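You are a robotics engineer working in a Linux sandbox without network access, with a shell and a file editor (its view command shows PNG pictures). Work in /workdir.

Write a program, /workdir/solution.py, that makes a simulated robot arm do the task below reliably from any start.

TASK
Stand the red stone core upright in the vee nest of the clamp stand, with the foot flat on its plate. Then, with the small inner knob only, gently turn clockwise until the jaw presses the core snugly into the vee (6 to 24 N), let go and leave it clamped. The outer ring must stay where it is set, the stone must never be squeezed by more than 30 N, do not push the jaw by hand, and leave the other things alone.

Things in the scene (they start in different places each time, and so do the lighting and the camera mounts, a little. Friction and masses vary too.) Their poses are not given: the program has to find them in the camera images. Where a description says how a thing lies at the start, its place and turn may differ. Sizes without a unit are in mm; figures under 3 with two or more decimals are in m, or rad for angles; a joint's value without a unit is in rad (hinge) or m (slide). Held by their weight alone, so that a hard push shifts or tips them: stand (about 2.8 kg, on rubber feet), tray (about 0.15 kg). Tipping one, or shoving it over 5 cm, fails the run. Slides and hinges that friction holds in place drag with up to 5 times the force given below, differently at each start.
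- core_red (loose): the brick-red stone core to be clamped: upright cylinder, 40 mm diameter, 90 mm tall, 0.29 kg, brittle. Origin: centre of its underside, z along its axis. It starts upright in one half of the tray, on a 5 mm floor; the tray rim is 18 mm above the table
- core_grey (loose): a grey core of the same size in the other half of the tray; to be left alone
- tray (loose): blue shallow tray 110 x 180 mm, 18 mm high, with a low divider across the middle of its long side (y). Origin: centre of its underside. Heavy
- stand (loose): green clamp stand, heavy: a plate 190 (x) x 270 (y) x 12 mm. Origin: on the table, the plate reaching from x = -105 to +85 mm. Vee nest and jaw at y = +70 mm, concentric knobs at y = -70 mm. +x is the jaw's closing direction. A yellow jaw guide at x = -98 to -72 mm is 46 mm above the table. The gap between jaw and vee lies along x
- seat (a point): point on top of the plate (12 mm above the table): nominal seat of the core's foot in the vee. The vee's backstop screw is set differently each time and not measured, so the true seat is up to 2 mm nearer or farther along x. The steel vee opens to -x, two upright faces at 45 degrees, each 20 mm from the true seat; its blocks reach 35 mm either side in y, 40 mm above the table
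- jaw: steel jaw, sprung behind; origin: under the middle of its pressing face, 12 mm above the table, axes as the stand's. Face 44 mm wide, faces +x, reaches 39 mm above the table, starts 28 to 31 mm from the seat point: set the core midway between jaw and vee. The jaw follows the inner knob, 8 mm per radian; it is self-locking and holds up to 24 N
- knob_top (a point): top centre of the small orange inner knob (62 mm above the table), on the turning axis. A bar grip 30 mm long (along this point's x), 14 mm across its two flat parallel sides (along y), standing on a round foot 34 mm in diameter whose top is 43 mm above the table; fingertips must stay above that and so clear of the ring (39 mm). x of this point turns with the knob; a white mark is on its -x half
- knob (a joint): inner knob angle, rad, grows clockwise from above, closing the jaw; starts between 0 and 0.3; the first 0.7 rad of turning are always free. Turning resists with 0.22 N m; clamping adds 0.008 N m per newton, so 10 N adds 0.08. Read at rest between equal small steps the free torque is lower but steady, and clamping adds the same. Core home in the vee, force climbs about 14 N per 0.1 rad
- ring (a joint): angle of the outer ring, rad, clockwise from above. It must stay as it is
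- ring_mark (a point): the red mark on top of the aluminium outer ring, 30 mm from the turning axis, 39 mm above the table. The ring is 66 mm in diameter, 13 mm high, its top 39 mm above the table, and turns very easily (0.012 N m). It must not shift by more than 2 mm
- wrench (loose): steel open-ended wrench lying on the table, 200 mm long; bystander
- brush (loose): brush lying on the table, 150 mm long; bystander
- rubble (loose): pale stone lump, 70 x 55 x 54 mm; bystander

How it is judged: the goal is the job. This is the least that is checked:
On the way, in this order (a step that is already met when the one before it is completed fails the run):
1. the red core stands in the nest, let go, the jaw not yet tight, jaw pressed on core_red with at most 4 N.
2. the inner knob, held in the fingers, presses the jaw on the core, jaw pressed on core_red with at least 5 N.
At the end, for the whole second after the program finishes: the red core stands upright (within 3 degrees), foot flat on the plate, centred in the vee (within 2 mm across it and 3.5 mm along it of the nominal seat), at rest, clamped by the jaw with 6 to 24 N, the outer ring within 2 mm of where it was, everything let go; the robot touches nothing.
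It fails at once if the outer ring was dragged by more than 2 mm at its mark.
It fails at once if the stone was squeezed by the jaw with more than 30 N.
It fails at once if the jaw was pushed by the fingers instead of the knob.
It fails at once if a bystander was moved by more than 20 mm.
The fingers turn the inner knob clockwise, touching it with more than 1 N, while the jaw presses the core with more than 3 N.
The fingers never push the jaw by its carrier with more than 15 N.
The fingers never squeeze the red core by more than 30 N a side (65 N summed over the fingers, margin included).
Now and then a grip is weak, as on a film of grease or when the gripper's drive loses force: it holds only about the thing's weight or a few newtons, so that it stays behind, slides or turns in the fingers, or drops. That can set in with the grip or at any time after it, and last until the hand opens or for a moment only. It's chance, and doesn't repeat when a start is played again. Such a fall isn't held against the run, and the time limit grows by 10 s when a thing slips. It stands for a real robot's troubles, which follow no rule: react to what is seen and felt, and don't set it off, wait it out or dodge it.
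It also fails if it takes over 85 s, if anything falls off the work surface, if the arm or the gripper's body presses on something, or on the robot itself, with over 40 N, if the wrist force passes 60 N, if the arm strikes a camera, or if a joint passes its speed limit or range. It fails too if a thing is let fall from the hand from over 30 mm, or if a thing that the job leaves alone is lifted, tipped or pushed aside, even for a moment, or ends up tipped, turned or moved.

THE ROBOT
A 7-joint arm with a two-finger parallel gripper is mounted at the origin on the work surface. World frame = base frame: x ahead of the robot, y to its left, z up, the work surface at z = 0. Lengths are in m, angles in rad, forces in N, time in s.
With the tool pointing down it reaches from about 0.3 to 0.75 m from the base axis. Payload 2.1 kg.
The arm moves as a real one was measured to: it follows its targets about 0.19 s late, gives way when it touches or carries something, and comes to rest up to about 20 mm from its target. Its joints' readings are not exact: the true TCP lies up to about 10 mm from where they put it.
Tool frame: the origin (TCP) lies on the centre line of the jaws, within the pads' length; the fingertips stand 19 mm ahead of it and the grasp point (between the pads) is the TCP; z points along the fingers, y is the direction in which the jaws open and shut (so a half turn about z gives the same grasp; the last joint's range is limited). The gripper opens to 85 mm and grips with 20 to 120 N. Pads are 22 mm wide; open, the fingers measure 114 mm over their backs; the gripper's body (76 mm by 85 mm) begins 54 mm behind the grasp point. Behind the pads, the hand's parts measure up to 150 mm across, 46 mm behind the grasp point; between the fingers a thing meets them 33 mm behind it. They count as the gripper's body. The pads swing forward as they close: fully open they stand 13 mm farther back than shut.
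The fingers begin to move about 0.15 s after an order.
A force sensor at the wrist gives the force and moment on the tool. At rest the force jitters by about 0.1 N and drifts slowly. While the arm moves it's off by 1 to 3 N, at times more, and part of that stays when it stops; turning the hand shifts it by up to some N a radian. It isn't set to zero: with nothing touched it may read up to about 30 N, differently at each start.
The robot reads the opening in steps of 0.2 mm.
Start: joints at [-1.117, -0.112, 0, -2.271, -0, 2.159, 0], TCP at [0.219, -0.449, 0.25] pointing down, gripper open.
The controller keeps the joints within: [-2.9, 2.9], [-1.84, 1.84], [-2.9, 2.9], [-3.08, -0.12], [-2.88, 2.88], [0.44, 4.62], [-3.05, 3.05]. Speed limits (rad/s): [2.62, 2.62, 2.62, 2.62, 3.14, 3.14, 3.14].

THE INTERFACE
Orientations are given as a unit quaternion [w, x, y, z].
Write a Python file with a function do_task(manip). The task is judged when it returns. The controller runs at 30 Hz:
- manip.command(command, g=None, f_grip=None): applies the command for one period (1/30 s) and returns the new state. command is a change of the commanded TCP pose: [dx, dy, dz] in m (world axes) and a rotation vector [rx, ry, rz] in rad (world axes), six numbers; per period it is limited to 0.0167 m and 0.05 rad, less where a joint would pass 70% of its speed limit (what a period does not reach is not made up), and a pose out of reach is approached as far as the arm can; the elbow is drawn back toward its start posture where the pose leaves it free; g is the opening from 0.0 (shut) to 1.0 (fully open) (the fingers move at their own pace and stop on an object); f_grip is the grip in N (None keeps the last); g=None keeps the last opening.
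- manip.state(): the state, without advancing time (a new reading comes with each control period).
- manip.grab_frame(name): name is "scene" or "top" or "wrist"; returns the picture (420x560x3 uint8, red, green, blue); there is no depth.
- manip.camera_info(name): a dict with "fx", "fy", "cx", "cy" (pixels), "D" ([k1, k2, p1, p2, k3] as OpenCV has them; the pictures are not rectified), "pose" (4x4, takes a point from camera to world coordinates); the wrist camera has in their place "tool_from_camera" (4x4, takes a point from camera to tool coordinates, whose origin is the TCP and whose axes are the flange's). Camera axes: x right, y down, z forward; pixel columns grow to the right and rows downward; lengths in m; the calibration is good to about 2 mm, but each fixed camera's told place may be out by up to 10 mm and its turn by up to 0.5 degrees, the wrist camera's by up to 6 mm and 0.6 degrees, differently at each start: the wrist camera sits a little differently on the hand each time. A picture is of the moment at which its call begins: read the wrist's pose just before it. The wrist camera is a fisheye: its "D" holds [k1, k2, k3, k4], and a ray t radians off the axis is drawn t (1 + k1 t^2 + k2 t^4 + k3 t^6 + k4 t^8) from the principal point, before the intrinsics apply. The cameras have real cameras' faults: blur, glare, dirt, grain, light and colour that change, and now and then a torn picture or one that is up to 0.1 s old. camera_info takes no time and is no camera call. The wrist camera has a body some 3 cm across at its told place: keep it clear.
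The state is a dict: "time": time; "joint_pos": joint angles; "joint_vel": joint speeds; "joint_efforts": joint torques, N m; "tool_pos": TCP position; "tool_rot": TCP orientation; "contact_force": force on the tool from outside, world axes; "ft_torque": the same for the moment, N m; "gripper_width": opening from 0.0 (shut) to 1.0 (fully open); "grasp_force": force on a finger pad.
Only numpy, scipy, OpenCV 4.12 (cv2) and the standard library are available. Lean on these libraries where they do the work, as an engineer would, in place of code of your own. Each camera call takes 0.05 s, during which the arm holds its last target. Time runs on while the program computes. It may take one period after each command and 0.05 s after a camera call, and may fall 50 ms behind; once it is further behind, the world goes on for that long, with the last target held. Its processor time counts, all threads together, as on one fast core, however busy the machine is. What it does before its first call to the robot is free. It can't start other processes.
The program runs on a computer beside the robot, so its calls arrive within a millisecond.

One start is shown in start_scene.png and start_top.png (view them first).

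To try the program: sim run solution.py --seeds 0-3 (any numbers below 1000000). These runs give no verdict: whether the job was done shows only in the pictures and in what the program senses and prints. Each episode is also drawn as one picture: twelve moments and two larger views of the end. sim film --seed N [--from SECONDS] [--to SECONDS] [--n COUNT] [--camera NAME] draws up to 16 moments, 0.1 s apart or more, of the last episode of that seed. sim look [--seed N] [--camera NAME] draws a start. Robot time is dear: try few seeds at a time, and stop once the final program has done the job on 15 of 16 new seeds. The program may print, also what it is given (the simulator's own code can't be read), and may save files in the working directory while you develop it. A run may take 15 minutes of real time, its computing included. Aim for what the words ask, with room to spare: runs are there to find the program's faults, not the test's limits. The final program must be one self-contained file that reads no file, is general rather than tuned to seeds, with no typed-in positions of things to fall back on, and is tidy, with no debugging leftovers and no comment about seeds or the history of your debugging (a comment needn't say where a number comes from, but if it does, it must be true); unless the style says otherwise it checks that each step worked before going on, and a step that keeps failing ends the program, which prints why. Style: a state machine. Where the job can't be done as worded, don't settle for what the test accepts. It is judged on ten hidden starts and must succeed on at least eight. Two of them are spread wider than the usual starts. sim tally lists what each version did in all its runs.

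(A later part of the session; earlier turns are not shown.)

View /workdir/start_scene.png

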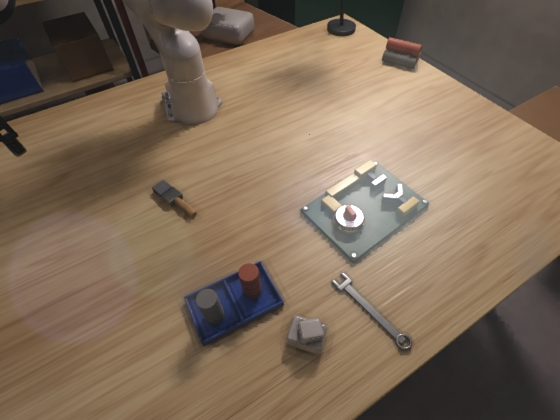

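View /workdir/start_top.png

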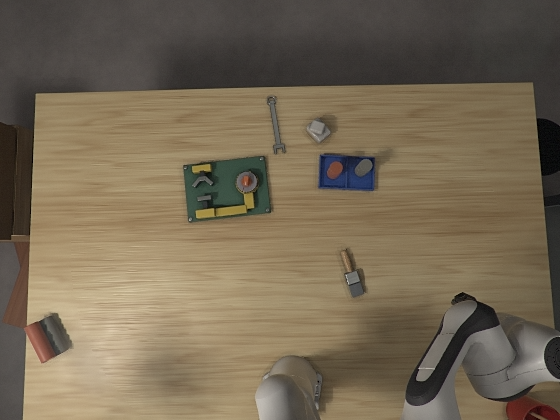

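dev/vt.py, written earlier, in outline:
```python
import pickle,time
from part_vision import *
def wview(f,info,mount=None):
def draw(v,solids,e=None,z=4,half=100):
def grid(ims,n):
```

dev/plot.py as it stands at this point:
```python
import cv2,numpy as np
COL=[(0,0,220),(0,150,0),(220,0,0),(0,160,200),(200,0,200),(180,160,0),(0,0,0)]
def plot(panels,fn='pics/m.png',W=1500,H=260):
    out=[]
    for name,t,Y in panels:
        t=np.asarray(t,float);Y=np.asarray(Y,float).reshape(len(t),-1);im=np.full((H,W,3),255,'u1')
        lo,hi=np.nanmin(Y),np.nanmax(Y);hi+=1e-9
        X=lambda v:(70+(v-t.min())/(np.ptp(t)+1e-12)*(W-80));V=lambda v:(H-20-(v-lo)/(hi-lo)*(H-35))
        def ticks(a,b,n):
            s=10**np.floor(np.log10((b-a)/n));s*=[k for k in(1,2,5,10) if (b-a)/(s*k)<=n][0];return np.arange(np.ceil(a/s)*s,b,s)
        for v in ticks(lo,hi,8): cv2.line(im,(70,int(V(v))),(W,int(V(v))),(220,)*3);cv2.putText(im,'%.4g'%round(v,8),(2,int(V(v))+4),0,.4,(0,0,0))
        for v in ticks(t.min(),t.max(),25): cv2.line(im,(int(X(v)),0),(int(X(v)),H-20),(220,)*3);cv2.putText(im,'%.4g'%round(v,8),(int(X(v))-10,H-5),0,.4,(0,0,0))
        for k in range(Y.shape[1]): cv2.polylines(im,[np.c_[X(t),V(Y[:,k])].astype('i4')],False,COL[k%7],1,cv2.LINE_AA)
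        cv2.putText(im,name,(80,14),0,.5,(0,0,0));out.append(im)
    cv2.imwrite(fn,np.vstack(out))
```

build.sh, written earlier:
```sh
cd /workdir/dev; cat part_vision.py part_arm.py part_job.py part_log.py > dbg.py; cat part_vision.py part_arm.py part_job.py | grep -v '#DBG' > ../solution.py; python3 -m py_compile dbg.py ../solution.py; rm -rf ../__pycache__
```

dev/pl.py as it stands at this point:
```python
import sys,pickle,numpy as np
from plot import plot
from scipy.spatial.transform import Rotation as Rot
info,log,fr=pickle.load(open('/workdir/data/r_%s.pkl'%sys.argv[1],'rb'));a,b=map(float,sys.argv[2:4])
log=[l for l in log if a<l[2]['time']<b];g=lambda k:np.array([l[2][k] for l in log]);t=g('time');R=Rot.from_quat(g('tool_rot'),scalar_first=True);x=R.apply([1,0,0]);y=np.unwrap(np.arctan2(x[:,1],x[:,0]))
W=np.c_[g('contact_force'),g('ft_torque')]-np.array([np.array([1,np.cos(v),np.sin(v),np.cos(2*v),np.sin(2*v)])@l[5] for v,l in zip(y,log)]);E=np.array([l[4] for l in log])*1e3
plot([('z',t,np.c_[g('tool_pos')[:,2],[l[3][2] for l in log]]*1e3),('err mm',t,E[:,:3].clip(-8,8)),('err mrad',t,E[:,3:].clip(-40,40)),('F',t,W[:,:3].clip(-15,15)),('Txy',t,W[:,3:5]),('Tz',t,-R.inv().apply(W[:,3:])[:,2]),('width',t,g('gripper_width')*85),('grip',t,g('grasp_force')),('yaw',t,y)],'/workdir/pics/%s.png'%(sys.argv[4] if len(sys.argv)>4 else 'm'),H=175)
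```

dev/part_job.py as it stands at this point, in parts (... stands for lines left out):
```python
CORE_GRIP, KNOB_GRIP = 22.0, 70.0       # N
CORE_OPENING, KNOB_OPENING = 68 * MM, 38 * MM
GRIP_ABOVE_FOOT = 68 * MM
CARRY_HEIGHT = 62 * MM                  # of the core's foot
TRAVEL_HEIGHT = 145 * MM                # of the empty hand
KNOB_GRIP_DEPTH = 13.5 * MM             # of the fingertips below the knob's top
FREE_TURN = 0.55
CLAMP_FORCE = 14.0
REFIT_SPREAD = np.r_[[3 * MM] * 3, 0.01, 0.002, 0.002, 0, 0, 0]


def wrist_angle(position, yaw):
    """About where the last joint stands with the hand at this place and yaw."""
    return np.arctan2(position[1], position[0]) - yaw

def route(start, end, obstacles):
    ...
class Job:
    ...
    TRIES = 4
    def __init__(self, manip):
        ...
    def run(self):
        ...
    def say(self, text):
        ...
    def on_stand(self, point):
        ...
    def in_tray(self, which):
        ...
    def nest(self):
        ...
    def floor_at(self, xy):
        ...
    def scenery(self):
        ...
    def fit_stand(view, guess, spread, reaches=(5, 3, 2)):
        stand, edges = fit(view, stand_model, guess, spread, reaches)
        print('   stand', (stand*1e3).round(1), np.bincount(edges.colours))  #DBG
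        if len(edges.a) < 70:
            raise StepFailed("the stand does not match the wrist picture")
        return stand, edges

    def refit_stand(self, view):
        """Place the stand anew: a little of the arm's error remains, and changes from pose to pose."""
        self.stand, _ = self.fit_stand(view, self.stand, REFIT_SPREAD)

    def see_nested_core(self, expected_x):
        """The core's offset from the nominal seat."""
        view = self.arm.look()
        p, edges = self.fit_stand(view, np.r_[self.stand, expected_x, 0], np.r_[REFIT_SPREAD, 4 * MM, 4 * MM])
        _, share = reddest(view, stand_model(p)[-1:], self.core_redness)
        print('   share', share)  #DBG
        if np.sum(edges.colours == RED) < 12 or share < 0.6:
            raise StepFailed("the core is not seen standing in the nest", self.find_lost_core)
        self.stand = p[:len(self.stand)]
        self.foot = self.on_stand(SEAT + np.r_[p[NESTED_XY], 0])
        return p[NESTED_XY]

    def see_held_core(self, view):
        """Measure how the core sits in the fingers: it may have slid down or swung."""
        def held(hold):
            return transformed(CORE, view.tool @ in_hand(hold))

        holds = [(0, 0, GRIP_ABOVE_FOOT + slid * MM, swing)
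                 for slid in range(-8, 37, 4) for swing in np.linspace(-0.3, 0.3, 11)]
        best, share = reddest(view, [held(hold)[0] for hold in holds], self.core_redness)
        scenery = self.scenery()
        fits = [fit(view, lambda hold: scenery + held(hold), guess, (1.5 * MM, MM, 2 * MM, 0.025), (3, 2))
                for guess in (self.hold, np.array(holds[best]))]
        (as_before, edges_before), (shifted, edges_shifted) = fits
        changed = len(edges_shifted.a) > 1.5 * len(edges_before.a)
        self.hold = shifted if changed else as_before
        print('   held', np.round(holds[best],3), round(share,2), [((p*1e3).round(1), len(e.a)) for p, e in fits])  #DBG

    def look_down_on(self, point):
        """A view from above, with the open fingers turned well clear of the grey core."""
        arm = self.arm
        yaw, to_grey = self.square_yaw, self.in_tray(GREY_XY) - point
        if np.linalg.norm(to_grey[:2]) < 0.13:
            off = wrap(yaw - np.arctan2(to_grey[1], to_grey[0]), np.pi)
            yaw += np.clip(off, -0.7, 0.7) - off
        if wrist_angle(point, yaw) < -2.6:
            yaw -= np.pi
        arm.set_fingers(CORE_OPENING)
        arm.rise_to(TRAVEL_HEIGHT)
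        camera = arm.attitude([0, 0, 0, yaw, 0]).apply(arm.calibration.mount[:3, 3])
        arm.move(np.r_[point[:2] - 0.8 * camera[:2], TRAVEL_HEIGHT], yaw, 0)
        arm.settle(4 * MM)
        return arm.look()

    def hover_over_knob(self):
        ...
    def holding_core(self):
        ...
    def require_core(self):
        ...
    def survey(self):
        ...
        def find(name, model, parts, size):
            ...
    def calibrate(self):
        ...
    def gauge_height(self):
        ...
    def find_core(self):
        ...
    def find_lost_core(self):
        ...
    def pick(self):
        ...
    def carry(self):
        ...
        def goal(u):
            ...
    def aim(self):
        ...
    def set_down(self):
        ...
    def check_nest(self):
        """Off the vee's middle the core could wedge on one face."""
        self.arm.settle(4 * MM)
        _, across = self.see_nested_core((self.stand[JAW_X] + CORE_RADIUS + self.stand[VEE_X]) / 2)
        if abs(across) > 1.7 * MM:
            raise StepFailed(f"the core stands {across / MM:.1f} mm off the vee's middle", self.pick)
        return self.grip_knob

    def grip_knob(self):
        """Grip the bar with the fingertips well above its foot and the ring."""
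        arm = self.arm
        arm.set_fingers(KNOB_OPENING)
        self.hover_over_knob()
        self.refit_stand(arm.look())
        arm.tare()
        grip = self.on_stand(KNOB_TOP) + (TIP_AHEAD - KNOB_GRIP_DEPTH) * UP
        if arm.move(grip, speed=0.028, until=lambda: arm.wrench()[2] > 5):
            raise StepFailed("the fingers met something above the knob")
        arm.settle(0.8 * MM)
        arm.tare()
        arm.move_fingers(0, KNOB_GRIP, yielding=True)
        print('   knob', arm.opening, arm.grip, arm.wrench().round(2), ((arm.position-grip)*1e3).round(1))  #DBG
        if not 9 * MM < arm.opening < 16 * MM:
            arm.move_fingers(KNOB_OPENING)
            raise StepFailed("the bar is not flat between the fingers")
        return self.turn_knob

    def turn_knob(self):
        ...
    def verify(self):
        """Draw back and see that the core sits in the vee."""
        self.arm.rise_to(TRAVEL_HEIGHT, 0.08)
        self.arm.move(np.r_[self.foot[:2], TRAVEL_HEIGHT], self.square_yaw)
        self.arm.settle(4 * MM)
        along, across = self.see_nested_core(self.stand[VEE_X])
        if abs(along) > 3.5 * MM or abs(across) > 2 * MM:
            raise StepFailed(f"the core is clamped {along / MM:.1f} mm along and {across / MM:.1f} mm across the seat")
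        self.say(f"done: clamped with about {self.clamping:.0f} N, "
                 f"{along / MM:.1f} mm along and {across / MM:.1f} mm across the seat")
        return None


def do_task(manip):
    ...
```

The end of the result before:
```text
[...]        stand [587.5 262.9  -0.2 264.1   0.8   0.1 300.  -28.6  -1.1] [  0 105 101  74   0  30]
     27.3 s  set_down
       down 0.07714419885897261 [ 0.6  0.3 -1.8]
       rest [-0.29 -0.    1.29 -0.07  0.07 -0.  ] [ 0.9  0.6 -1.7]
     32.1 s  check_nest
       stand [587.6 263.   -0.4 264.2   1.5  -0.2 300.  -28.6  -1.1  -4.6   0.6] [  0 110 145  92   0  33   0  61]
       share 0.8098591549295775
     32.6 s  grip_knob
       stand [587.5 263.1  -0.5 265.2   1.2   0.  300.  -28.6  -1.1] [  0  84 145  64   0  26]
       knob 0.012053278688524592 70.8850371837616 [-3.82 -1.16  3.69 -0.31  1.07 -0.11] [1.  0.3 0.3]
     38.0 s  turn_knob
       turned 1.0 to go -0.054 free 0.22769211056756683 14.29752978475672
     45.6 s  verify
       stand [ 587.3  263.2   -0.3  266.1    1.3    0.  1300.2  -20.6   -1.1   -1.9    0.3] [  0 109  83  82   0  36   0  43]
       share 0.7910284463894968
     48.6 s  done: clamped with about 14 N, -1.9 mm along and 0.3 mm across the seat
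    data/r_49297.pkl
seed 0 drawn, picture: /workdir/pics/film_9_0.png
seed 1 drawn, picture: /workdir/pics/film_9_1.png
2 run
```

```bash
cd /workdir/dev; python3 pl.py 73828 36.5 47 a; cat > t6.py <<'E'
from vt import *
ims=[]
for n in (73828,49297):
    V=looks(n)
    for v,ex in((V[-3],-.005),(V[-2],-.005),(V[-1],0)):
        q,e=fit(v,stand_model,np.r_[v.meta['stand'],ex,0],np.r_[STAND_SPREAD,.004,.004]);print(q*1e3);ims.append(draw(v,stand_model(q),e,4,85))
grid(ims,3)
E
python3 t6.py
```

View /workdir/pics/a.png

View /workdir/pics/m.png

```text
[ 542.6 -159.5   -0.7 -294.5    8.4   -0.1  361.1  -30.1    0.1   -6.2   -0.3]
[ 542.1 -159.4   -0.1 -290.8   15.3   -3.3  233.6  -30.2    0.5   -4.8   -0.9]
[ 542.8 -159.4   -1.1 -295.4    9.2   -0.9 1394.6  -20.9    0.4   -3.7    1.1]
[587.4 263.   -0.6 263.1   9.4  -2.  373.7 -28.6  -1.   -5.    0.4]
[587.6 263.1  -0.3 263.3  -1.2   0.  297.5 -29.4  -1.1  -4.3   0.8]
[ 587.5  263.1   -0.3  262.6    4.7    1.2 1269.9  -21.7   -1.3   -2.6    0.4]
```

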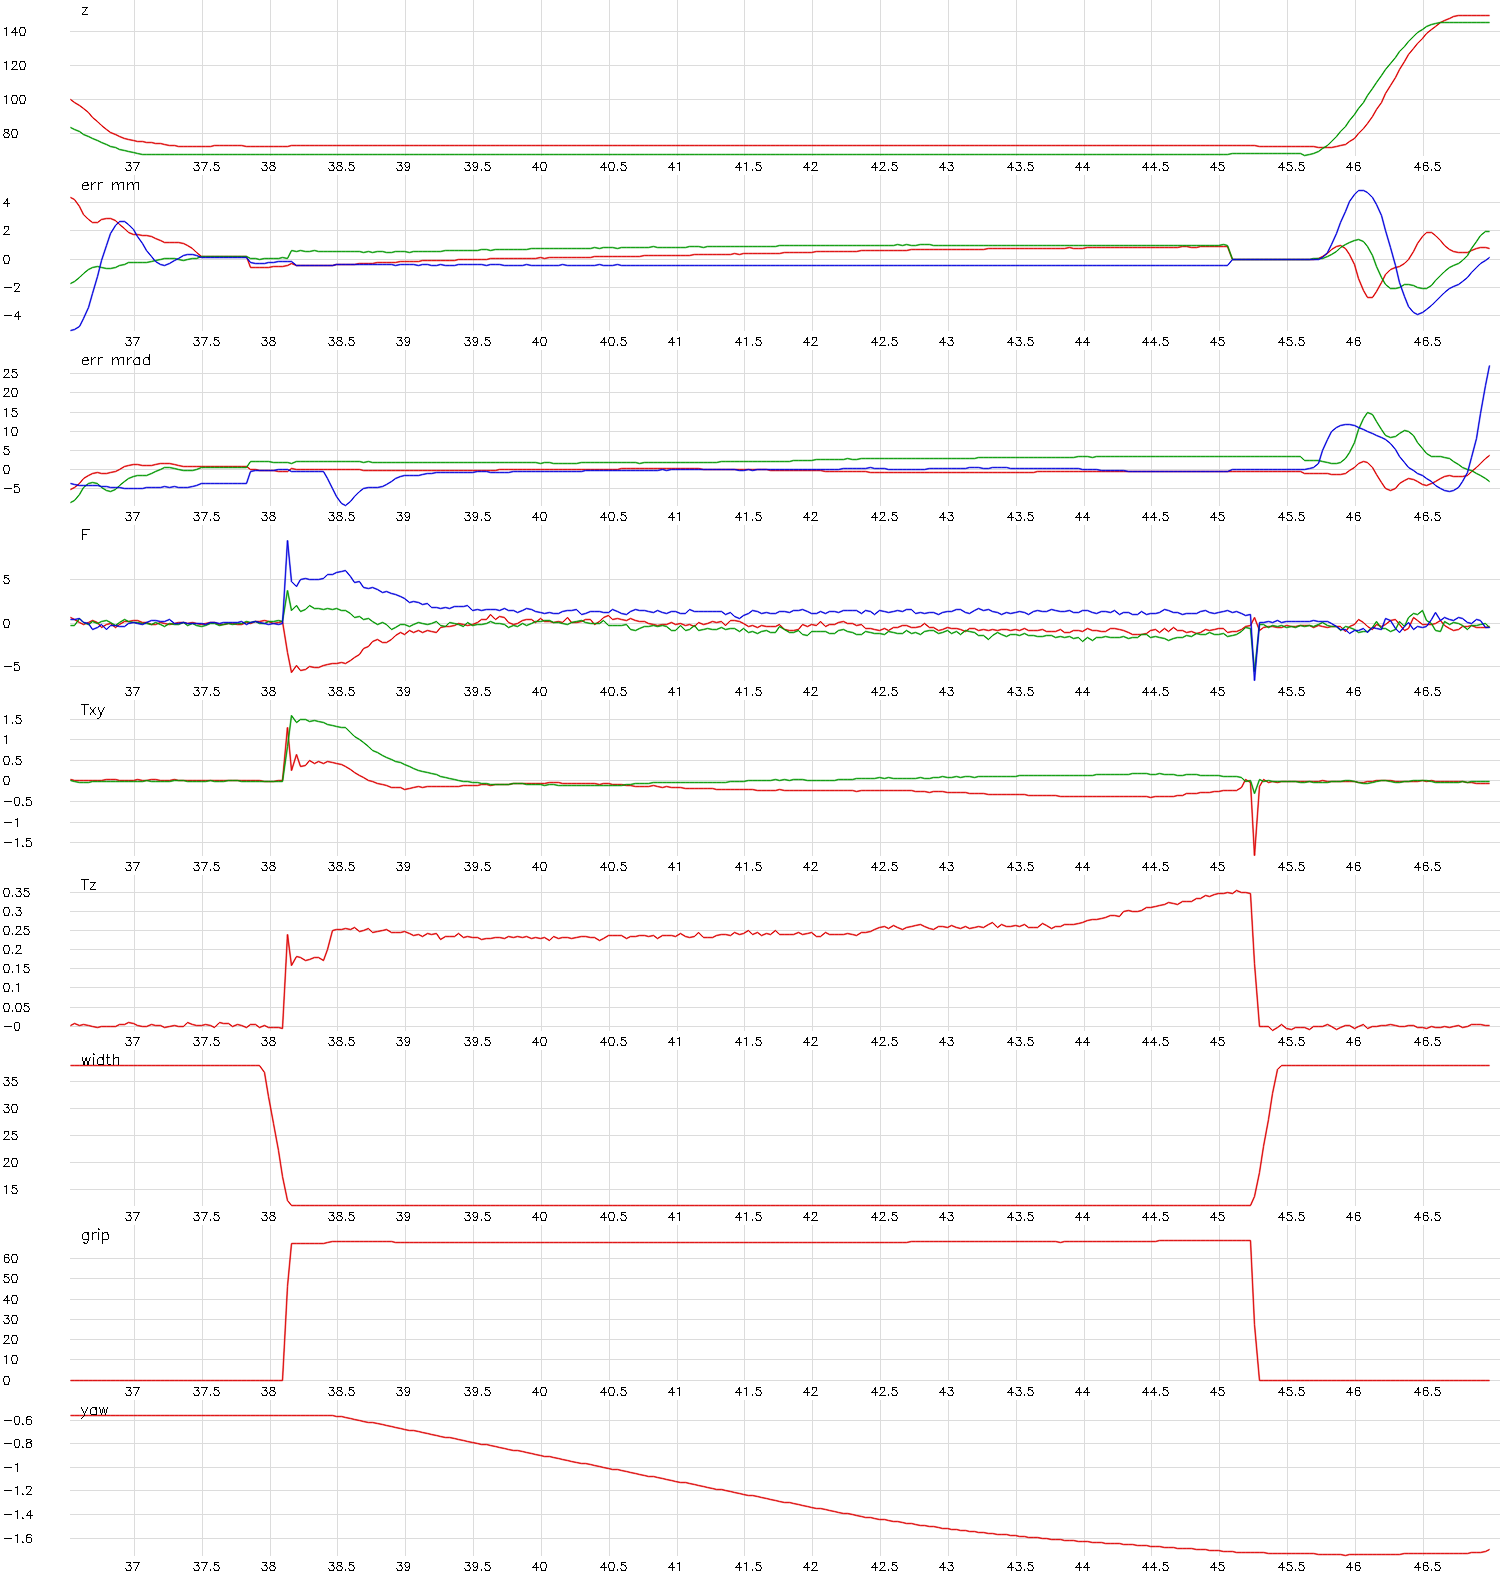

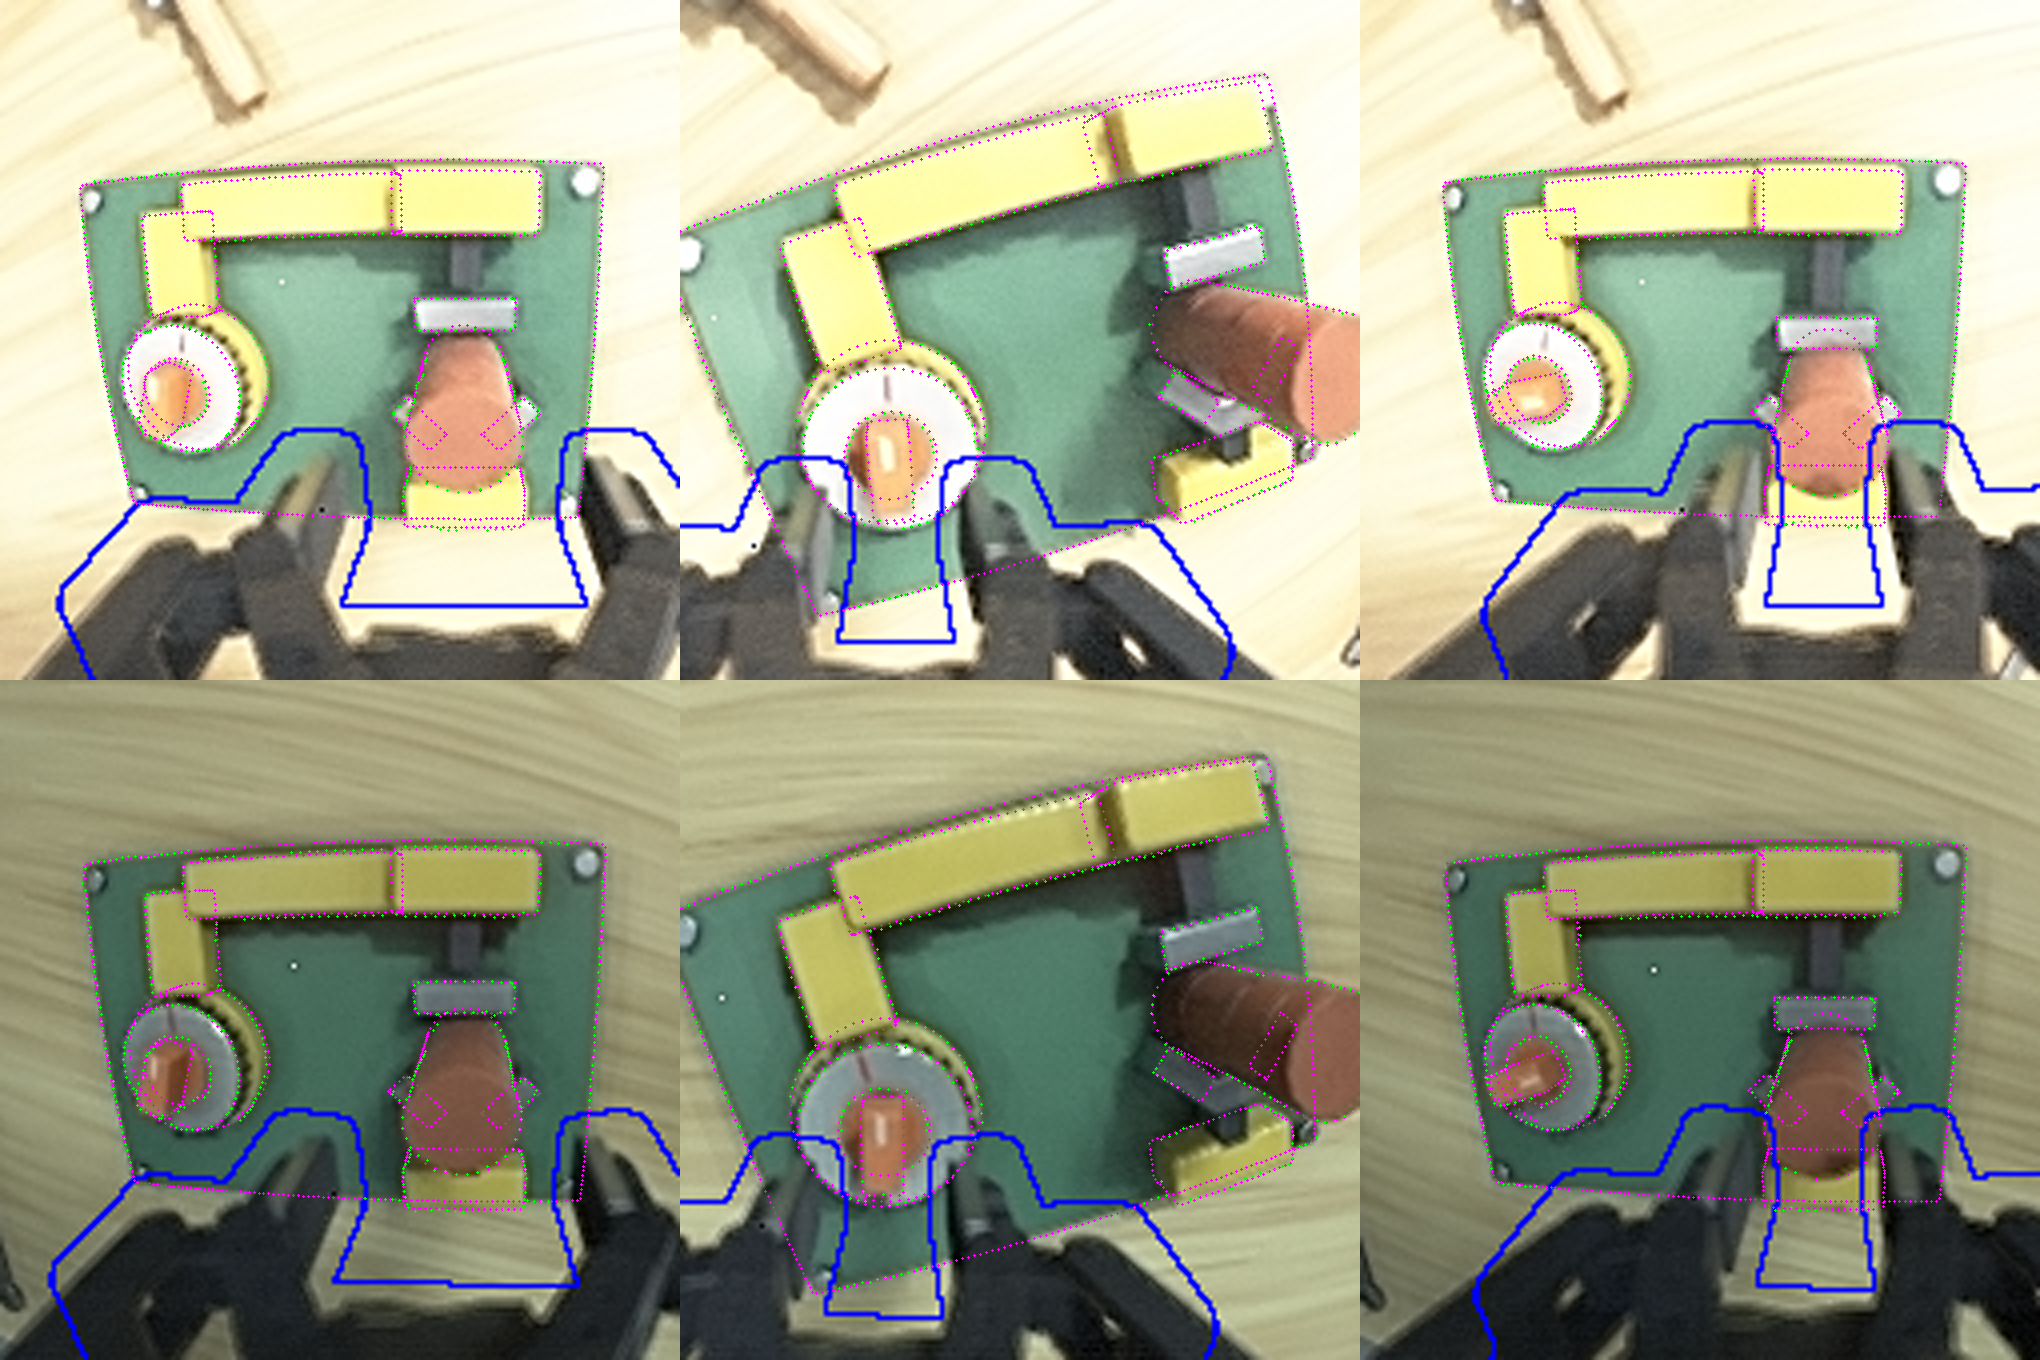

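```bash
cd /workdir/dev; cat > tq.py <<'E'
import sys,pickle,numpy as np
from plot import plot
from scipy.spatial.transform import Rotation as Rot
P=[]
for n in sys.argv[1:]:
    info,log,fr=pickle.load(open('/workdir/data/r_%s.pkl'%n,'rb'))
    log=[l for l in log if 9<l[2]['gripper_width']*85<16 and l[2]['grasp_force']>1][20:-2]
    if len(log)<9: continue
    g=lambda k:np.array([l[2][k] for l in log]);R=Rot.from_quat(g('tool_rot'),scalar_first=True);x=R.apply([1,0,0]);y=np.unwrap(np.arctan2(x[:,1],x[:,0]))
    W=np.c_[g('contact_force'),g('ft_torque')]-np.array([np.array([1,np.cos(v),np.sin(v),np.cos(2*v),np.sin(2*v)])@l[5] for v,l in zip(y,log)])
    P.append((n+' torque vs jaw mm',(y[0]-y)*8,np.convolve(-R.inv().apply(W[:,3:])[:,2],np.ones(3)/3,'same').clip(.2,.45)))
plot(P,'/workdir/pics/a.png',H=200,W=1100)
E
python3 - <<'E'
def sub(s,pairs):
    for a,b in pairs:
        assert a in s,a; s=s.replace(a,b)
    return s
s=open('part_job.py').read()
s=sub(s,[('''nominal seat."""
        view = self.arm.look()
''','''nominal seat."""
        view = self.look_down_on(self.on_stand(SEAT))
'''),('''        self.arm.settle(4 * MM)
        _, across''','''        _, across'''),('''        self.arm.move(np.r_[self.foot[:2], TRAVEL_HEIGHT], self.square_yaw)
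        self.arm.settle(4 * MM)
''',''),("0.8 * camera[:2]","0.9 * camera[:2]"),
("arm.look())\n        arm.tare()\n        grip = self.on_stand(KNOB_TOP)","arm.look(), knob_spread=0.1)\n        arm.tare()\n        grip = self.on_stand(KNOB_TOP)"),
("if arm.move(grip, speed=0.028,","if arm.move(grip, self.square_yaw - self.stand[KNOB_ANGLE], speed=0.028,"),
("def refit_stand(self, view):","def refit_stand(self, view, knob_spread=0.0):"),("self.stand, REFIT_SPREAD)","self.stand, np.r_[REFIT_SPREAD, knob_spread, 0, 0])"),("0.002, 0.002, 0, 0, 0]","0.003, 0.003]"),("np.r_[REFIT_SPREAD, 4 * MM, 4 * MM]","np.r_[REFIT_SPREAD, 0, 0, 0, 4 * MM, 4 * MM]"),
("(1.5 * MM, MM, 2 * MM, 0.025)","(1.5 * MM, 2 * MM, 2 * MM, 0.025)")])
open('part_job.py','w').write(s)
E
sh build.sh; cd ..; sim run dev/dbg.py --seeds 2-5 | tee dev/out; cd dev; python3 tq.py 73828 49297 $(grep -o 'r_[0-9]*' out | cut -c3-)
```

View /workdir/pics/a.png

```text
seed 2: ran (51.06 s, 1.41 s of it while the program computed)
  peaks (forces smoothed over 0.04 s; joint_speed as a share of its limit): {'wrist_N': 9.25, 'joint_speed': 0.59}
  printed:
      0.0 s  survey
       top stand [ 520.  -125.     0.    52.4    0.     0.   150.   -29.5    0. ] 0.8747161030769348
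       top tray [630.  185.    0.  436.3   0.    0.    0.   45.    0.  -45. ] 0.9300376176834106
      0.9 s  calibrate
       stand [ 512.8 -137.4    1.4   74.    -1.   -25.3  108.2  -30.3    2.3] [  0 119 142 114   0  26]
       stand [ 518.4 -137.5    1.4   72.3   -6.4  -24.8  149.9  -30.5    2.3] [  0 106 123  82   0   2]
       stand [ 521.6 -130.1    2.1   78.4  -10.3  -12.5  168.2  -29.8    2.6] [  0 102 132 115   0  30]
       cal [ 511.7 -124.8    0.    48.7   -0.    -0.   139.8  -30.1    2.8   -0.1    0.3    3.4   -4.4   26.    -3.7    7.6   -1.3   -3.2    0.5    1.8    0.8   -0.7 -745.5 -103.   693.4  -18.2] 0.3
      7.7 s  gauge_height
       stand [ 512.7 -125.1    1.8   49.     0.9    1.3  139.8  -30.1    2.8] [  0  68 109  83   0  13]
       touch 0.8487726027738979
       cal [ 512.  -123.6    0.    58.4    0.     0.   101.5  -30.1    2.8   -0.4    4.2    6.    -6.9   22.5    2.6    3.8   -0.2   -2.8   -1.6   -0.    -2.3   -0.4 -886.3  -33.2  632.8  -12.8] 0.32
     13.5 s  find_core
       tray [620.6 185.3   0.2 429.6  -0.6  -0.2   0.2  49.6  -7.6 -52.9] [  0   0   0   0   0   0 113  32  57] 0.22376537
     16.4 s  pick
       lifted 0.0392592505854801 24.361236691474915 [-0.01  0.1  -2.6   0.   -0.01 -0.  ]
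       held [0.   0.   0.1  0.12] 0.95 [(array([-0.1, -0.1, 67.8,  0.3]), 17), (array([ -0.9,  -1.1,  99.9, 102.3]), 24)]
     21.6 s  carry
     23.8 s  aim
       held [0.    0.    0.072 0.06 ] 0.98 [(array([-0.4,  0.6, 67.3, -5.5]), 25), (array([-1.5,  0.5, 71.7, 32.5]), 26)]
       stand [ 511.9 -124.2   -0.4   56.3    1.4   -1.   101.5  -30.1    2.8] [ 0 89 92 75  0 26]
     25.2 s  set_down
       down 0.08041755778180837 [ 0.2 -0.4  1.6]
       rest [-0.52  0.15  2.29  0.07  0.16  0.01] [ 0.3 -0.4  1.6]
     30.0 s  check_nest
       stand [ 512.  -124.    -0.3   56.8    3.    -2.3  101.5  -30.1    2.8   -3.3   -1. ] [  0 149 122 108   0  25   0  24]
       share 0.8833333333333333
     31.9 s  grip_knob
       stand [ 511.7 -124.1    0.2   57.5    4.    -2.2   97.2  -30.1    2.8] [  0  58 105  61   0  21]
       knob 0.012053278688524592 67.90158033370972 [-3.92  3.13  4.19  0.78  1.1   0.14] [0.8 0.7 0.5]
     37.4 s  turn_knob
       turned 1.517 to go 0.093 free 0.2231276606608505 14.338960873708443
     46.1 s  verify
       stand [ 512.  -123.4   -0.5   57.6    5.1   -2.3 1614.5  -18.     2.8    2.2    0.3] [  0 151 124  96   0  31   0  26]
       share 0.8730904817861339
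     49.7 s  done: clamped with about 14 N, 2.2 mm along and 0.3 mm across the seat
    data/r_98656.pkl
seed 3: ran (49.62 s, 1.47 s of it while the program computed)
  peaks (forces smoothed over 0.04 s; joint_speed as a share of its limit): {'wrist_N': 5.86, 'joint_speed': 0.54}
  printed:
      0.0 s  survey
       top stand [615.  212.    0.   52.4   0.    0.  150.  -29.5   0. ] 0.7829490303993225
       top tray [ 595.  -132.     0.  -279.3    0.     0.     0.    45.     0.   -45. ] 0.9217281341552734
      0.9 s  calibrate
       stand [623.6 215.    5.7  70.4 -16.1 -11.6 187.1 -28.4   0.3] [  0 134 149 108   0  19]
       stand [624.1 212.9   6.4  70.5 -23.2 -12.7 164.8 -27.8   0.7] [  0 104 110  91   0  16]
       stand [627.3 214.3   6.6  70.  -21.5  -9.5 235.2 -28.8  -0.3] [  0  89 143 111   0  26]
       cal [ 617.8  217.3    0.    42.8   -0.    -0.   252.5  -28.2    0.1   -1.     6.2    0.8   -3.7   18.7   -4.    13.7    0.5    0.3    0.9    2.1   -0.1   -1.1    0.6 -326.5  469.9  -10.8] 0.31
      8.8 s  gauge_height
       stand [618.  216.7  -0.3  39.3  -1.1  -2.  252.5 -28.2   0.1] [  0  82 143  93   0  24]
       touch -0.4810351357981968
       cal [ 617.   218.5   -0.    44.9   -0.    -0.   271.1  -28.2    0.1   -0.6    6.     2.9   -1.7   18.3   -8.4   12.7    0.1   -0.     2.     2.9    2.6   -2.7   18.2 -260.4  611.9  -17.4] 0.33
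     14.4 s  find_core
       tray [ 593.2 -128.4   -3.  -316.9   -1.3    0.3  -10.5   46.1    3.2  -39.4] [ 0  0  0  0  0  0 95 29 69] 0.25476646
     16.2 s  pick
       lifted 0.0392592505854801 24.861701130867004 [ 0.04  0.   -3.13 -0.01 -0.02 -0.01]
       held [0.    0.    0.064 0.06 ] 0.92 [(array([ 0.4, -0.3, 67.7, 10.8]), 24), (array([-1.5, -0.3, 64.5, 37.8]), 24)]
     21.4 s  carry
     24.3 s  aim
       held [0.    0.    0.068 0.12 ] 0.99 [(array([ 0.1, -0.6, 67.5,  6.6]), 19), (array([-2. ,  0.3, 68.4, 85.7]), 8)]
       stand [616.9 218.3   0.7  42.4   0.8  -1.1 271.1 -28.2   0.1] [  0  86 107  72   0  31]
     25.4 s  set_down
       down 0.07759669704713484 [ 0.6  0.3 -2.5]
       rest [-0.48 -0.27  2.01 -0.12  0.14 -0.  ] [ 0.9  0.5 -2.4]
     30.2 s  check_nest
       stand [616.7 218.    0.5  43.1   1.4  -2.2 271.1 -28.2   0.1  -4.4   0.4] [  0 146 139  98   0  24   0  29]
       share 0.7869222096956031
     32.1 s  grip_knob
       stand [617.  218.2  -0.4  42.9   0.9  -2.5 292.  -28.2   0.1] [  0  67 139  75   0  26]
       knob 0.012053278688524592 68.60789065947756 [-3.61 -0.56  3.42 -0.18  0.99  0.12] [0.8 0.6 0.2]
     38.0 s  turn_knob
       turned 1.009 to go 0.026 free 0.22827706240368126 14.126090463441956
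     44.9 s  verify
       stand [ 616.6  218.4    0.4   43.5    1.7   -3.1 1300.6  -20.1    0.1   -1.5    0.4] [  0 145 140  91   0  30   0  30]
       share 0.8034934497816594
     48.2 s  done: clamped with about 14 N, -1.5 mm along and 0.4 mm across the seat
    data/r_24299.pkl
seed 4: ran (49.33 s, 1.48 s of it while the program computed)
  peaks (forces smoothed over 0.04 s; joint_speed as a share of its limit): {'wrist_N': 6.38, 'joint_speed': 0.67}
  printed:
      0.0 s  survey
       top stand [ 580.  -195.     0.  -261.8    0.     0.   150.   -29.5    0. ] 0.8285889625549316
       top tray [ 607.   172.     0.  2652.9    0.     0.     0.    45.     0.   -45. ] 0.9028200507164001
      1.0 s  calibrate
       stand [ 590.4 -205.6   -1.2 -222.1  -17.1  -20.2  134.8  -30.1    1.5] [  0 101 109 108   0  23]
       stand [ 590.2 -207.5   -0.6 -222.1  -24.8  -17.1  156.4  -29.6    1.6] [ 0 79 96 93  0 20]
       stand [ 593.7 -207.9   -1.  -227.9  -10.7  -14.3  225.   -31.2    0.8] [  0 112 134 117   0  26]
       cal [ 588.5 -200.    -0.  -246.5   -0.    -0.   230.4  -30.5    1.4   -1.     0.6    1.4   -0.9   23.7  -10.1    6.2    2.4    0.5   -2.9   -0.6   -3.6    1.2  248.1  187.  -330.2   -3.9] 0.34
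      7.7 s  gauge_height
       stand [ 588.  -199.9   -2.  -247.4   -0.8   -3.5  230.4  -30.5    1.4] [  0  91 136  95   0  27]
       touch 5.315398781685479
       cal [ 586.2 -199.    -0.  -253.    -0.    -0.   215.2  -30.4    1.4    0.     4.9   -0.3   -3.3   26.3   -9.2    9.1    0.8    1.3   -5.7    1.6    0.7    0.1   37.4  -34.5 -469.5  -12.1] 0.32
     13.4 s  find_core
       tray [ 616.6  172.9   -3.  2686.2    0.3    0.3   15.6   53.5    0.2  -54.9] [ 0  0  0  0  0  0 99 28 34] 0.3176179
     15.8 s  pick
       lifted 0.0392592505854801 24.85179305076599 [ 0.    0.   -3.43  0.01 -0.02  0.  ]
       held [0.    0.    0.068 0.06 ] 0.99 [(array([ 0.3,  0.9, 67.7,  4.6]), 20), (array([-1.3,  0.9, 68.3, 36.6]), 20)]
     21.0 s  carry
     22.9 s  aim
       held [0.    0.    0.072 0.06 ] 0.97 [(array([-0.1,  0.7, 67.8,  1.1]), 23), (array([-1.3,  0.7, 72.3, 38.4]), 24)]
       stand [ 586.5 -199.8    0.3 -257.     0.5   -0.4  215.2  -30.4    1.4] [  0 100 107  79   0  31]
     23.9 s  set_down
       down 0.07773312847965191 [ 0.6 -0.3 -2.3]
       rest [-0.79  0.2   2.2   0.09  0.25  0.  ] [ 1.1 -0.4 -2.2]
     28.8 s  check_nest
       stand [ 586.6 -199.1    1.4 -253.6   -0.7    0.7  215.2  -30.4    1.4   -3.1   -0.1] [  0 116  82 106   0  26   0  24]
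       share 0.8793103448275862
     30.7 s  grip_knob
       stand [ 586.3 -199.2   -0.6 -254.1   -0.7    0.3  199.1  -30.4    1.4] [  0  74 154  78   0  25]
       knob 0.012225468384074942 66.89998892135918 [-3.95  2.05  4.32  0.54  1.1   0.12] [ 1.1 -0.5  0.4]
     36.2 s  turn_knob
       turned 1.388 to go 0.091 free 0.22834581865997125 14.056311246901108
     44.4 s  verify
       stand [ 586.2 -198.8    0.4 -252.8   -1.1    0.6 1587.3  -19.3    1.4    0.5    0.3] [  0 116  94 101   0  33   0  24]
       share 0.8323207776427703
     47.9 s  done: clamped with about 14 N, 0.5 mm along and 0.3 mm across the seat
    data/r_68060.pkl
seed 5: ran (52.0 s, 1.45 s of it while the program computed)
  peaks (forces smoothed over 0.04 s; joint_speed as a share of its limit): {'wrist_N': 6.19, 'joint_speed': 0.57}
  printed:
      0.0 s  survey
       top stand [ 582.   165.     0.  -139.6    0.     0.   150.   -29.5    0. ] 0.9102677702903748
       top tray [ 660.  -193.     0.  -593.4    0.     0.     0.    45.     0.   -45. ] 0.9385878443717957
      0.9 s  calibrate
       stand [ 592.9  164.8    1.3 -112.4  -21.8   -2.5  102.7  -30.    -0.7] [  0 121 130 108   0  28]
       stand [ 589.5  165.2    0.5 -115.4  -21.3   -3.7   70.   -30.4   -1.2] [  0 117 114  97   0  17]
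       stand [ 587.8  163.3    0.6 -111.4  -20.8   -2.8  233.1  -30.2   -0.8] [  0 106 154 117   0  24]
       cal [ 583.2  164.2    0.  -118.6   -0.    -0.   137.2  -30.4   -1.2   -0.4    0.7    1.5   -1.4   15.6  -13.8   -3.4   -0.8    3.1    0.6   -0.6   -0.6   -1.6  -84.7 -364.1  -70.8   -9.7] 0.32
      8.7 s  gauge_height
       stand [ 581.1  164.8   -0.8 -115.     1.    -3.1  137.2  -30.4   -1.2] [  0  96 108  88   0  20]
       touch 3.1700703488759254
       cal [ 581.1  164.1   -0.  -133.5    0.    -0.    35.2  -30.4   -0.9    0.4    3.8   -1.    -3.9   22.2  -11.3    5.1   -1.8    3.4   -1.4    1.5    0.8   -2.8 -358.  -427.8 -438.6  -12.7] 0.34
     14.3 s  find_core
       tray [ 659.  -198.5   -3.2 -602.8    0.4    0.2    1.7   51.9   12.6  -36.8] [  0   0   0   0   0   0 110  32  57] 0.28210688
     16.8 s  pick
       lifted 0.0392592505854801 24.503057599067688 [ 0.06  0.14 -2.84 -0.01 -0.02 -0.  ]
       held [0.    0.    0.068 0.06 ] 0.98 [(array([ 0.3, -0.6, 67.5,  6. ]), 18), (array([-1.3, -0.5, 68. , 39.2]), 22)]
     22.0 s  carry
     25.1 s  aim
       held [0.   0.   0.06 0.06] 0.99 [(array([ 0. , -0.1, 67.2,  1.3]), 18), (array([-2.3,  0.1, 60.5, 25.7]), 20)]
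       stand [ 581.3  163.7    0.1 -135.     1.     0.    35.2  -30.4   -0.9] [  0 100 104  79   0  27]
     26.5 s  set_down
       down 0.07721032030916741 [ 0.2  0.2 -2.1]
       rest [-0.58 -0.12  2.72 -0.11  0.18 -0.01] [ 0.3  0.2 -2.1]
     31.6 s  check_nest
       stand [ 581.6  164.1    0.6 -135.4    1.9   -0.3   35.2  -30.4   -0.9   -6.7   -0.6] [  0 143 135 104   0  30   0  28]
       share 0.883054892601432
     33.5 s  grip_knob
       stand [ 581.2  163.7    0.3 -132.7    2.7   -1.5   20.6  -30.4   -0.9] [ 0 76 80 72  0 25]
       knob 0.011881088992974239 70.8017885684967 [-4.14  0.15  3.97 -0.05  1.16  0.03] [0.8 0.8 0.6]
     39.0 s  turn_knob
       turned 1.224 to go -0.036 free 0.2263591098878269 14.638930494498634
     47.4 s  verify
       stand [ 581.3  164.2    0.3 -135.     3.1   -1.2 1244.3  -20.6   -0.9   -1.8    0.4] [  0 154 139  90   0  31   0  21]
       share 0.8786464410735122
     50.6 s  done: clamped with about 15 N, -1.8 mm along and 0.4 mm across the seat
    data/r_69599.pkl
seed 2 drawn, picture: /workdir/pics/film_13_2.png
seed 3 drawn, picture: /workdir/pics/film_13_3.png
seed 4 drawn, picture: /workdir/pics/film_13_4.png
seed 5 drawn, picture: /workdir/pics/film_13_5.png
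4 run
```

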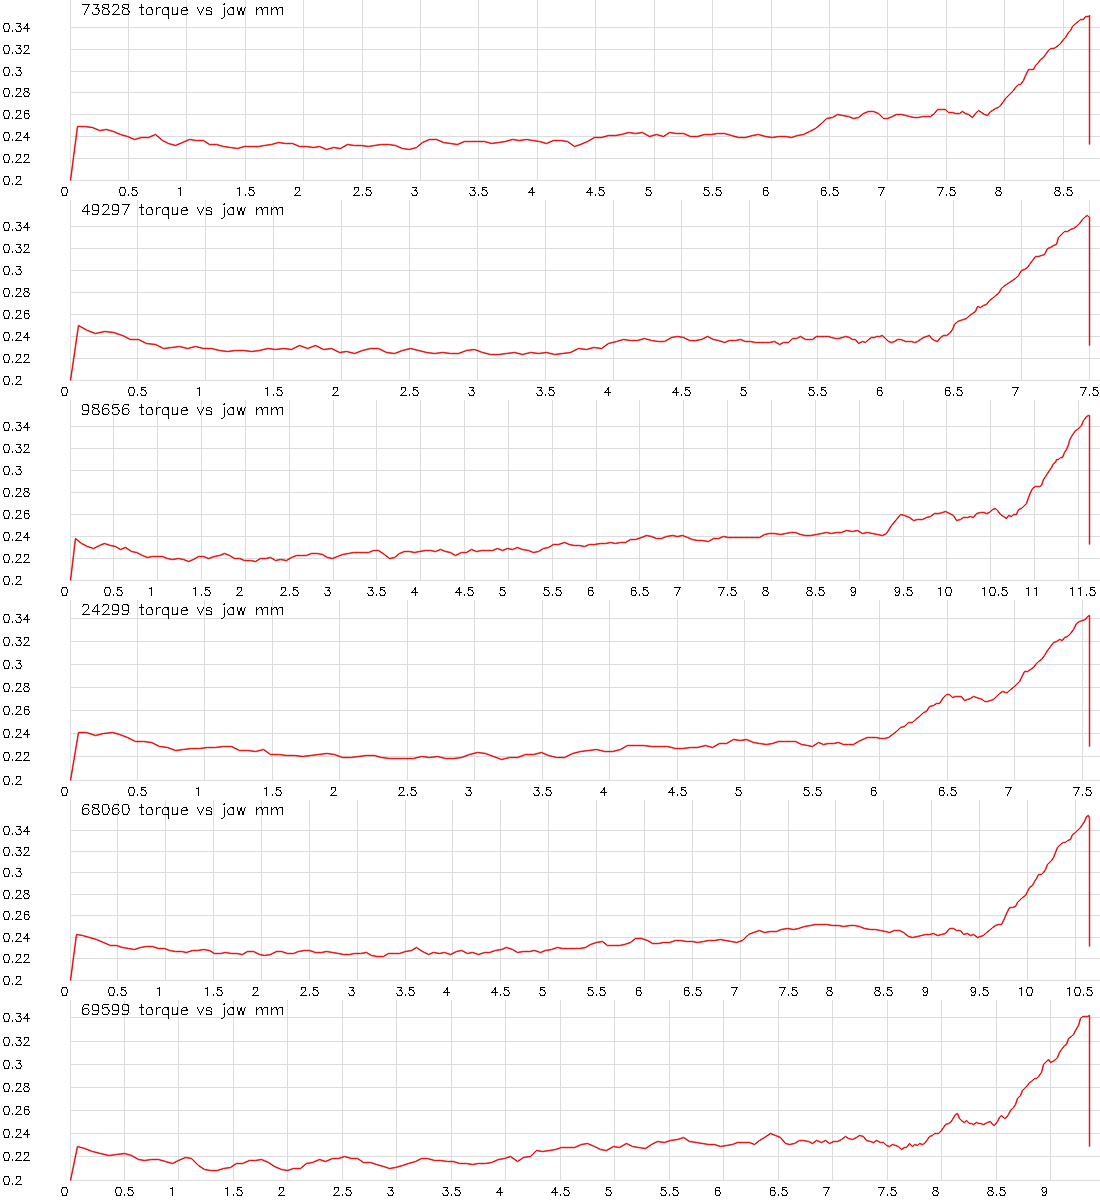

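```bash
cd /workdir/dev; cat > t7.py <<'E'
from vt import *
import sys
ims=[];ims2=[]
for n in sys.argv[1:]:
    for v in looks(n):
        if v.s['grasp_force']>1:
            v.hidden[:]=0;red=v.meta['red'];held=lambda h:transformed(CORE,v.tool@in_hand(h))
            votes=np.clip(4*redness(v)/red-2,-1,1)
            sc=lambda h:(lambda w,m:votes[w][m].sum())(*silhouette(v,held(h)[0]))
            T=np.array([[sc((0,0,.068+s*MM,w)) for s in range(-8,37,4)] for w in np.linspace(-.3,.3,11)]);i,j=np.unravel_index(T.argmax(),T.shape)
            print(n,T[5].astype(int),'best',j*4-8,round(i*.06-.3,2),int(T.max()))
            z=lambda im:cv2.resize(im[190:290,240:320],None,fx=3,fy=3);ims.append(np.vstack([z(v.raw[...,::-1]),z(cv2.cvtColor(((votes+1)*127).astype('u1'),cv2.COLOR_GRAY2BGR))]))
grid(ims,6)
E
python3 t7.py 73828 49297 98656 24299 68060 69599
```

View /workdir/pics/m.png

```text
73828 [2076 2100 2066 1893 1761 1629 1496 1368 1270 1170 1079  981] best -4 0.06 2136
73828 [1980 2046 2054 1879 1747 1621 1484 1355 1257 1157 1068  969] best -4 0.06 2085
49297 [1437 1558 1695 1658 1536 1412 1299 1160 1046  971  879  782] best 0 0.12 1795
49297 [1439 1553 1663 1625 1521 1394 1280 1144 1029  956  869  772] best 0 0.12 1758
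98656 [418 554 657 773 864 904 941 967 959 937 890 814] best 28 0.12 1112
98656 [1036 1161 1263 1363 1294 1221 1131 1065  981  922  850  773] best 4 0.06 1457
24299 [1136 1290 1404 1377 1314 1253 1172 1102 1025  951  879  789] best 0 0.12 1498
24299 [1447 1591 1697 1593 1461 1345 1228 1111 1018  914  829  733] best 0 0.12 1800
68060 [1379 1507 1592 1592 1474 1351 1248 1142 1058  951  867  806] best 0 0.06 1680
68060 [1431 1578 1645 1609 1478 1357 1254 1139 1061  951  864  809] best 0 0.06 1698
69599 [1432 1531 1645 1682 1558 1432 1320 1213 1111 1013  919  825] best 4 0.06 1756
69599 [1426 1525 1639 1678 1555 1427 1316 1209 1108 1011  917  824] best 4 0.06 1749
```

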